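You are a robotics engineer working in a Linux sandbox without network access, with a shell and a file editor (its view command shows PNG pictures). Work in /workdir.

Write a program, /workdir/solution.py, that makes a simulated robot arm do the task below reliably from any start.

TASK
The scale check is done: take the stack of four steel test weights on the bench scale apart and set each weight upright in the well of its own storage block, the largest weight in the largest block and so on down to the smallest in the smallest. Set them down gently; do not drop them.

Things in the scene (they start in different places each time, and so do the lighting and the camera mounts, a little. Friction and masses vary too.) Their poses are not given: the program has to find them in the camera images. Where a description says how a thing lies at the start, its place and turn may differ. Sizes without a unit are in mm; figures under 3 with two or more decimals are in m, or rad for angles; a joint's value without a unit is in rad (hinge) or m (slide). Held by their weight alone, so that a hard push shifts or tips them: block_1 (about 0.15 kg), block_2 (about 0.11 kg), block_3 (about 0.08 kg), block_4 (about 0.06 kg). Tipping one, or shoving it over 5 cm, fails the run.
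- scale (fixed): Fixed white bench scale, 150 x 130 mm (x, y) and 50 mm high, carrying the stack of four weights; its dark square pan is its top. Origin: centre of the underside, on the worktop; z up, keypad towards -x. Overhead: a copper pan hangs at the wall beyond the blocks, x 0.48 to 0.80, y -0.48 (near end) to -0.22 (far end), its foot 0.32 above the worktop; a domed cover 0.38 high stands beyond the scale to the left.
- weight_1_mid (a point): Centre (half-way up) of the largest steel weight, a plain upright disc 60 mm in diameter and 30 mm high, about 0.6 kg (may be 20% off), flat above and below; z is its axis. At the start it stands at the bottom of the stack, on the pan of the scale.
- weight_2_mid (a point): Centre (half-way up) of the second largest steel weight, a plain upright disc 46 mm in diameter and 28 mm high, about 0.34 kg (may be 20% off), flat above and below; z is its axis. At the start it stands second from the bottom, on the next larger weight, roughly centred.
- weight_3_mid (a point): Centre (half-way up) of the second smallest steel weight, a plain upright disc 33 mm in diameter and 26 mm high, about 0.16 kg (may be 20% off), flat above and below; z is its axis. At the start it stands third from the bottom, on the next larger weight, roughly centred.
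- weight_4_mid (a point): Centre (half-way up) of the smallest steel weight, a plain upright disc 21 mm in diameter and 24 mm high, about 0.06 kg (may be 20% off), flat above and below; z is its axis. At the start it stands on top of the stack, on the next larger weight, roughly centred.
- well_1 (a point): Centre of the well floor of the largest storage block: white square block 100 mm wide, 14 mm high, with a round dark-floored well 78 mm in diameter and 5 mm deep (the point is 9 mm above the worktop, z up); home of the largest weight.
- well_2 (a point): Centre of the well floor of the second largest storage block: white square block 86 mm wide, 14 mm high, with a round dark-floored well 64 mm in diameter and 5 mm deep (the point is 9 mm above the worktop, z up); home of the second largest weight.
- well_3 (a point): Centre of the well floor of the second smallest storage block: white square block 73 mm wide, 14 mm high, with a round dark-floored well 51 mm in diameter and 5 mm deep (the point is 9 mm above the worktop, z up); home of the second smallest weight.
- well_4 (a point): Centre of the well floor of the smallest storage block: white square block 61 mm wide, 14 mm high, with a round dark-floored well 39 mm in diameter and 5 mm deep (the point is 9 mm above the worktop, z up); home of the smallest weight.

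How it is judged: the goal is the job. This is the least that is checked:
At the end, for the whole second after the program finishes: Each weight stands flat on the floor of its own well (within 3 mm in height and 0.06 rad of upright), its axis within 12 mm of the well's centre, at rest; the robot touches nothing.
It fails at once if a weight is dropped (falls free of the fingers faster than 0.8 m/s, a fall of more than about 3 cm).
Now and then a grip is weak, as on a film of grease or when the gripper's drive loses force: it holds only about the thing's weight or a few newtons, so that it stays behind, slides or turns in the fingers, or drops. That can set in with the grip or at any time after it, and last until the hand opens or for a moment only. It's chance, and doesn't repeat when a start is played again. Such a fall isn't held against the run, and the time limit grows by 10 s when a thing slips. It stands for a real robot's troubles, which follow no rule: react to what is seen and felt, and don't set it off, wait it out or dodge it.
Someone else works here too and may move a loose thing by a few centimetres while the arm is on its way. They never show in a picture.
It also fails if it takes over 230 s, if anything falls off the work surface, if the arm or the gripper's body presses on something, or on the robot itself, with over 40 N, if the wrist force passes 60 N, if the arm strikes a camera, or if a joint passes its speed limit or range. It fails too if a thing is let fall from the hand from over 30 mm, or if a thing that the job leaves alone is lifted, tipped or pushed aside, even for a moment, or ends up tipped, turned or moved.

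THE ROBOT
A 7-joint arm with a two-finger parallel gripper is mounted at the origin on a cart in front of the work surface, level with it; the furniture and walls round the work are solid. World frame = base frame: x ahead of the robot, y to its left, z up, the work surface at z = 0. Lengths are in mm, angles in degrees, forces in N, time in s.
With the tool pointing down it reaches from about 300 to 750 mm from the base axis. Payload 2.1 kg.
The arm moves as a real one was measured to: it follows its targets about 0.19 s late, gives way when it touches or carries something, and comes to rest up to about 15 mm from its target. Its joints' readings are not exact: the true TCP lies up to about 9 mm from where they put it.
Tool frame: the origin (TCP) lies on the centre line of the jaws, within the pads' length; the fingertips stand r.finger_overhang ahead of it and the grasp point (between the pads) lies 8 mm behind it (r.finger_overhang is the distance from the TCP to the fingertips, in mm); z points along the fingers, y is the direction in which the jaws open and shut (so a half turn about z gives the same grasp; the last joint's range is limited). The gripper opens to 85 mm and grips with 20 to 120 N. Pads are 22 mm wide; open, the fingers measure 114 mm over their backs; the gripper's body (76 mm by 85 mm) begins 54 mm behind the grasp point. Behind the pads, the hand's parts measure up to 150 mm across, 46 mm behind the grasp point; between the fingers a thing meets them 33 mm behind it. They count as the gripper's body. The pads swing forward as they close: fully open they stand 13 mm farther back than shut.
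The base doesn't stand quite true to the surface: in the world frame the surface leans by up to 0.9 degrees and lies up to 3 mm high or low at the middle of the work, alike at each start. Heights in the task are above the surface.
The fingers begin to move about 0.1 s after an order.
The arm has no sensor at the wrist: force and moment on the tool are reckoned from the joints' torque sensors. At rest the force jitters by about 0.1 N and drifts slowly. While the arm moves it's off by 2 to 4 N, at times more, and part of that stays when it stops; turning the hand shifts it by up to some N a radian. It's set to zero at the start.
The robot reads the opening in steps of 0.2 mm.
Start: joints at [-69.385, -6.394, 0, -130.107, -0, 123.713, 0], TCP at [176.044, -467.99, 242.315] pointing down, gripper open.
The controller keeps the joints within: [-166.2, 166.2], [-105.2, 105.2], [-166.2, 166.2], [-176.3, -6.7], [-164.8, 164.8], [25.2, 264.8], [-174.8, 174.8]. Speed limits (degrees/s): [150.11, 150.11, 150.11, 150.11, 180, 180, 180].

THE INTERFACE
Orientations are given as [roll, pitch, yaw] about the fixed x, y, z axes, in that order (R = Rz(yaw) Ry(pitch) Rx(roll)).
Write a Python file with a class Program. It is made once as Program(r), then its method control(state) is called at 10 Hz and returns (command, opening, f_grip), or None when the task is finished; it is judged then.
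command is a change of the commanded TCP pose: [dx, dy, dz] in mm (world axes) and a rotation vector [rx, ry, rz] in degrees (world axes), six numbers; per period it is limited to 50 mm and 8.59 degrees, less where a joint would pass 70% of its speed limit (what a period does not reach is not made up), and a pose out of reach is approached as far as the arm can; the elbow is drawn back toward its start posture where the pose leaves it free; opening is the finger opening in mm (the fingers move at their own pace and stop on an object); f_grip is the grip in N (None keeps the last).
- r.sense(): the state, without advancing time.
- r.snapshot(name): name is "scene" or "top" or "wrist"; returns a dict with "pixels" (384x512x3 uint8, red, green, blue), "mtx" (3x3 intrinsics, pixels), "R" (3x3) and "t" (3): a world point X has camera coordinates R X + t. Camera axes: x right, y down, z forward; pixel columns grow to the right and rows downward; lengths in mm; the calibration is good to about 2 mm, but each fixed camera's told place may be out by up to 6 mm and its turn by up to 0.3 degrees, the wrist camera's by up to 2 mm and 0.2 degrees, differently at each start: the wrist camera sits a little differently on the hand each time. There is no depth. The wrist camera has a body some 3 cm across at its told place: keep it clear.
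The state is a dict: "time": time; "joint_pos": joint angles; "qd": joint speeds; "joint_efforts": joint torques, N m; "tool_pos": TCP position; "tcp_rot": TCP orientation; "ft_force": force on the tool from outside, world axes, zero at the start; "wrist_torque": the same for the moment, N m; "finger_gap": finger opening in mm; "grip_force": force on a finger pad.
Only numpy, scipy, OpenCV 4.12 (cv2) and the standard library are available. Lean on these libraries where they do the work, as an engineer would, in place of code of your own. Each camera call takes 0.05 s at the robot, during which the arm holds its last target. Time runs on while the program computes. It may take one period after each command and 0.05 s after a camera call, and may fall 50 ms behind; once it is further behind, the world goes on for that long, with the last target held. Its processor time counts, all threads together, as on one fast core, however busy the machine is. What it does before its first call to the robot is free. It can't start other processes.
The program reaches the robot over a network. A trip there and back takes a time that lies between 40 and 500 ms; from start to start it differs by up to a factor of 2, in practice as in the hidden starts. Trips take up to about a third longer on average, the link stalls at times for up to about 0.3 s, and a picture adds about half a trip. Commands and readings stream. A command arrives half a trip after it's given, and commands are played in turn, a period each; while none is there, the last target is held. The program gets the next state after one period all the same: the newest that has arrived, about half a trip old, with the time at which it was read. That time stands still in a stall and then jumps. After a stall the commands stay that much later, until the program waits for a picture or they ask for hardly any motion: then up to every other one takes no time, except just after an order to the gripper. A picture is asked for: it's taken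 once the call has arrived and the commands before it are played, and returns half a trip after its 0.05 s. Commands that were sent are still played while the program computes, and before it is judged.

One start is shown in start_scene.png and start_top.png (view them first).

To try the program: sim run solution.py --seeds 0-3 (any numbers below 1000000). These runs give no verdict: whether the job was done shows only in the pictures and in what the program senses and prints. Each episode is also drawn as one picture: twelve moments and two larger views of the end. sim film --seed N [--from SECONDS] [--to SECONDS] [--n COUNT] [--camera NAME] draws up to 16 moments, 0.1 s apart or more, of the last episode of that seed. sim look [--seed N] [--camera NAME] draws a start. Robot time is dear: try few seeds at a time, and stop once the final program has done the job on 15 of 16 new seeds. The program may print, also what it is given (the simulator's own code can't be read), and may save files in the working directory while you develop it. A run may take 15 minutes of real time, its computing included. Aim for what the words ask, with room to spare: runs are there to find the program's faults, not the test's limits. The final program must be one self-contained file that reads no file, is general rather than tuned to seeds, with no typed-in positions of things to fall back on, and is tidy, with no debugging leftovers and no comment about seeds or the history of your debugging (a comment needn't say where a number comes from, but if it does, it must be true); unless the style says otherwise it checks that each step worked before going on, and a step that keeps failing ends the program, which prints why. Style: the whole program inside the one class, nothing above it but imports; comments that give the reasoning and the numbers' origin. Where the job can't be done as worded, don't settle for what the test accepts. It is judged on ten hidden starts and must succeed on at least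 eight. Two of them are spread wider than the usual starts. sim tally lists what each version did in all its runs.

View /workdir/start_scene.png

View /workdir/start_top.png

```bash
cd /workdir; ls -la; sim --help; sim run --help; sim look --help; sim film --help; nproc; python3 -c "import cv2,scipy,matplotlib;print(scipy.__version__)"
```

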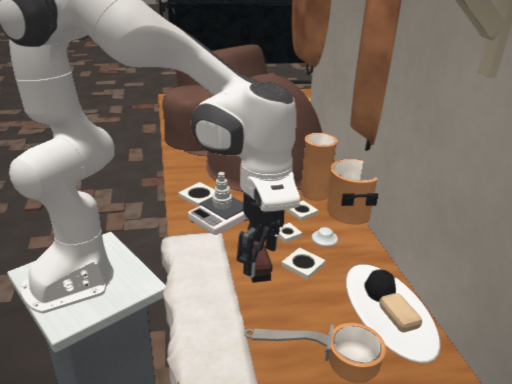

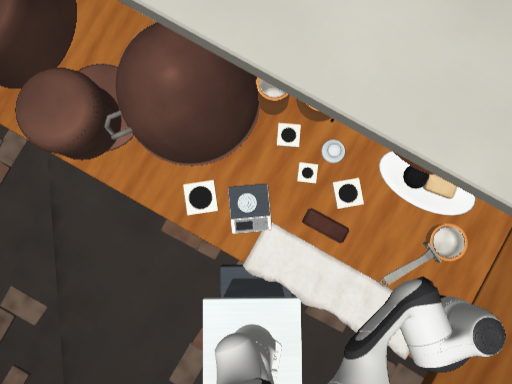

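```text
total 440
drwxr-xr-x  3 agent agent   4096 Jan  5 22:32 .
drwxr-xr-x 23 root  root    4096 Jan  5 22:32 ..
drwxr-xr-x  2 agent agent   4096 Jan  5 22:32 pics
-rw-r--r--  1 agent agent 223194 Jan  1  1970 start_scene.png
-rw-r--r--  1 agent agent 212282 Jan  1  1970 start_top.png
usage: sim [-h] {run,look,film,tally} ...

positional arguments:
  {run,look,film,tally}

options:
  -h, --help            show this help message and exit
usage: sim run [-h] [--seeds SEEDS] [--film] program

positional arguments:
  program

options:
  -h, --help     show this help message and exit
  --seeds SEEDS
  --film
usage: sim look [-h] [--seed SEED] [--camera CAMERA]

options:
  -h, --help       show this help message and exit
  --seed SEED
  --camera CAMERA
usage: sim film [-h] [--seed SEED] [--from START] [--to STOP] [--n N]
                [--camera CAMERA]

options:
  -h, --help       show this help message and exit
  --seed SEED
  --from START
  --to STOP
  --n N
  --camera CAMERA
4
Traceback (most recent call last):
  File "<string>", line 1, in <module>
    import cv2,scipy,matplotlib;print(scipy.__version__)
    ^^^^^^^^^^^^^^^^^^^^^^^^^^^
ModuleNotFoundError: No module named 'matplotlib'
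```

```bash
cd /workdir; for s in 1 2 3 4 5 6; do sim look --seed $s --camera top; done; sim look --seed 1 --camera wrist; ls pics
```

```text
picture: /workdir/pics/look_1.png
picture: /workdir/pics/look_2.png
picture: /workdir/pics/look_3.png
picture: /workdir/pics/look_4.png
picture: /workdir/pics/look_5.png
picture: /workdir/pics/look_6.png
picture: /workdir/pics/look_7.png
look_1.png
look_2.png
look_3.png
look_4.png
look_5.png
look_6.png
look_7.png
```

```bash
cd /workdir; python3 -c "
import cv2,numpy as np
a=[cv2.imread(f'pics/look_{i}.png') for i in range(1,8)]
print([x.shape for x in a])
cv2.imwrite('m.png',np.vstack([np.hstack(a[:3]),np.hstack(a[3:6])]))"
```

View /workdir/m.png

View /workdir/pics/look_7.png

```text
[(384, 512, 3), (384, 512, 3), (384, 512, 3), (384, 512, 3), (384, 512, 3), (384, 512, 3), (384, 512, 3)]
```

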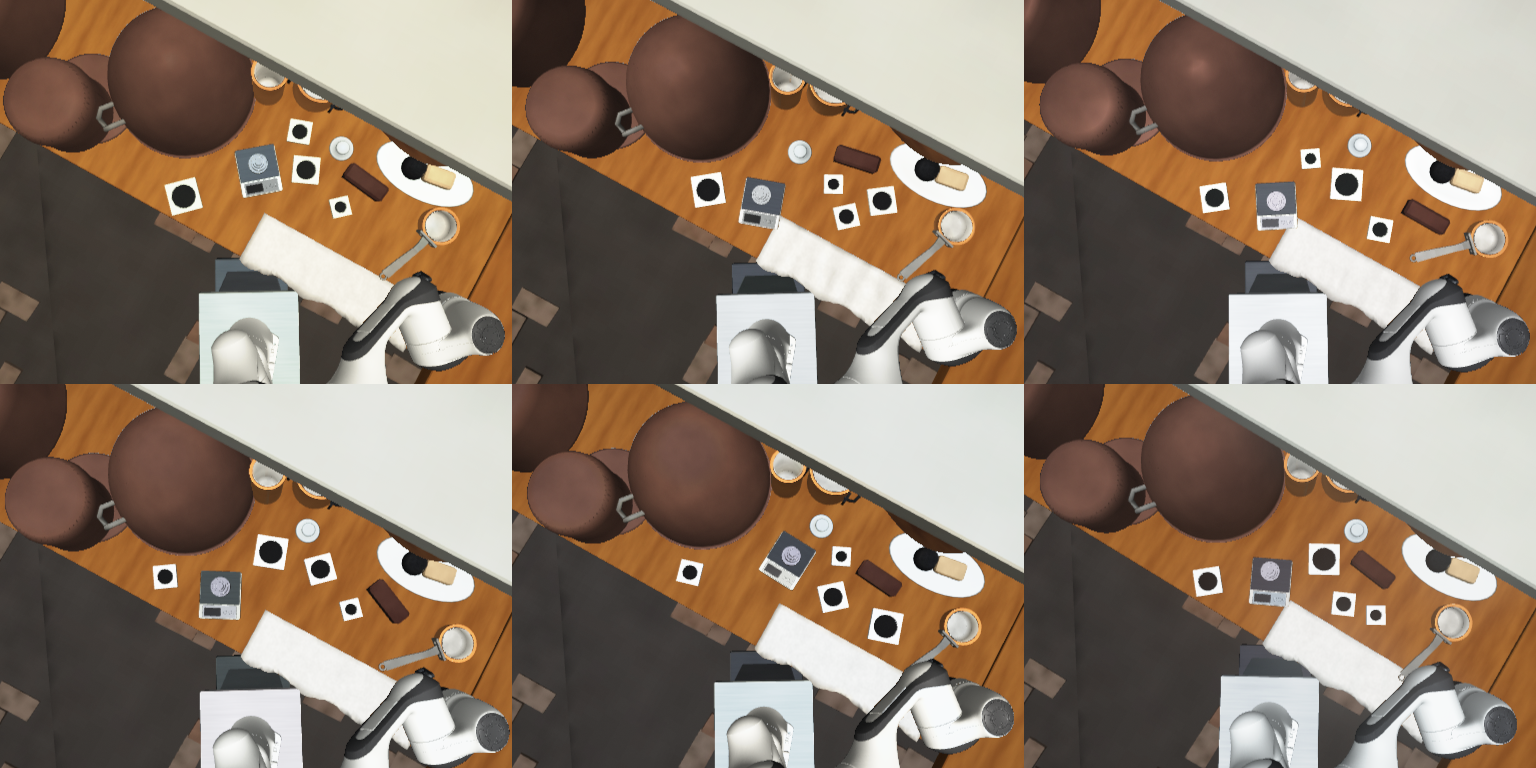

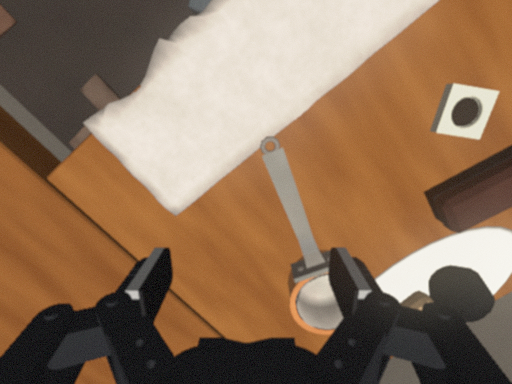

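```bash
cd /workdir; mkdir -p d; cat > p0.py <<'E'
import numpy as np, pickle, time
class Program:
    def __init__(s,r):
        s.r=r
        st=r.sense(); print(st, r.finger_overhang, [a for a in dir(r) if not a.startswith('_')])
        D={n:r.snapshot(n) for n in ('top','scene','wrist')}
        np.set_printoptions(precision=4,suppress=True)
        for n in D: print(n,D[n].keys(),D[n]['mtx'],D[n]['R'],-np.array(D[n]['R']).T@D[n]['t'],sep='\n')
        print(r.sense()['time'])
        D['st']=st
        pickle.dump(D,open('d/p0_%d.pkl'%(time.time()*1000%1e8),'wb'))
    def control(s,st): return None
E
sim run p0.py --seeds 1; ls d pics
```

```text
seed 1: ran (4.01 s)
  peaks (forces smoothed over 0.04 s; joint_speed as a share of its limit): {'wrist_N': 0.05, 'joint_speed': 0.0}
  printed:
    {'time': 0.0, 'joint_pos': array([-6.93851335e+01, -6.27007441e+00,  6.06219938e-05, -1.30125587e+02,
            9.06789572e-05,  1.23722802e+02, -1.21402488e-04]), 'qd': array([-0.17508271, -0.00467471,  0.21746888,  0.1629094 ,  0.12115388,
            0.14424537,  0.05479406]), 'joint_efforts': array([ -0.1193033 , -26.53552305,  -0.1734201 ,  23.33960047,
             0.71489673,   2.51528943,   0.07772923]), 'tool_pos': array([ 175.94511336, -467.72361114,  241.10200922]), 'tcp_rot': array([-1.79999931e+02,  1.32711177e-01, -6.93850022e+01]), 'ft_force': array([0., 0., 0.]), 'wrist_torque': array([ 0.00332833, -0.00761508,  0.002253  ]), 'grip_force': 0.0, 'finger_gap': 85.491} 11.0 ['PlanningError', 'finger_overhang', 'sense', 'snapshot']
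    top
    dict_keys(['pixels', 'mtx', 'R', 't'])
    [[438.8419   0.     259.4202]
     [  0.     438.8419 185.1077]
     [  0.       0.       1.    ]]
    [[-0.0193 -0.9998 -0.0093]
     [-0.9989  0.0197 -0.0435]
     [ 0.0436  0.0085 -0.999 ]]
    [ 425.6415  -47.5548 1415.2319]
    scene
    dict_keys(['pixels', 'mtx', 'R', 't'])
    [[469.6834   0.     245.8675]
     [  0.     469.6834 188.5772]
     [  0.       0.       1.    ]]
    [[ 0.7518 -0.6592 -0.0153]
     [-0.3204 -0.3449 -0.8823]
     [ 0.5763  0.6682 -0.4705]]
    [-309.6402 -991.7047  785.7956]
    wrist
    dict_keys(['pixels', 'mtx', 'R', 't'])
    [[274.9413   0.     255.675 ]
     [  0.     274.9413 191.7952]
     [  0.       0.       1.    ]]
    [[ 0.936   0.352   0.0002]
     [ 0.3335 -0.8871  0.3192]
     [ 0.1126 -0.2987 -0.9477]]
    [ 148.4495 -391.1325  372.2456]
    2.375
1 run
d:
p0_88602360.pkl

pics:
look_1.png
look_2.png
look_3.png
look_4.png
look_5.png
look_6.png
look_7.png
```

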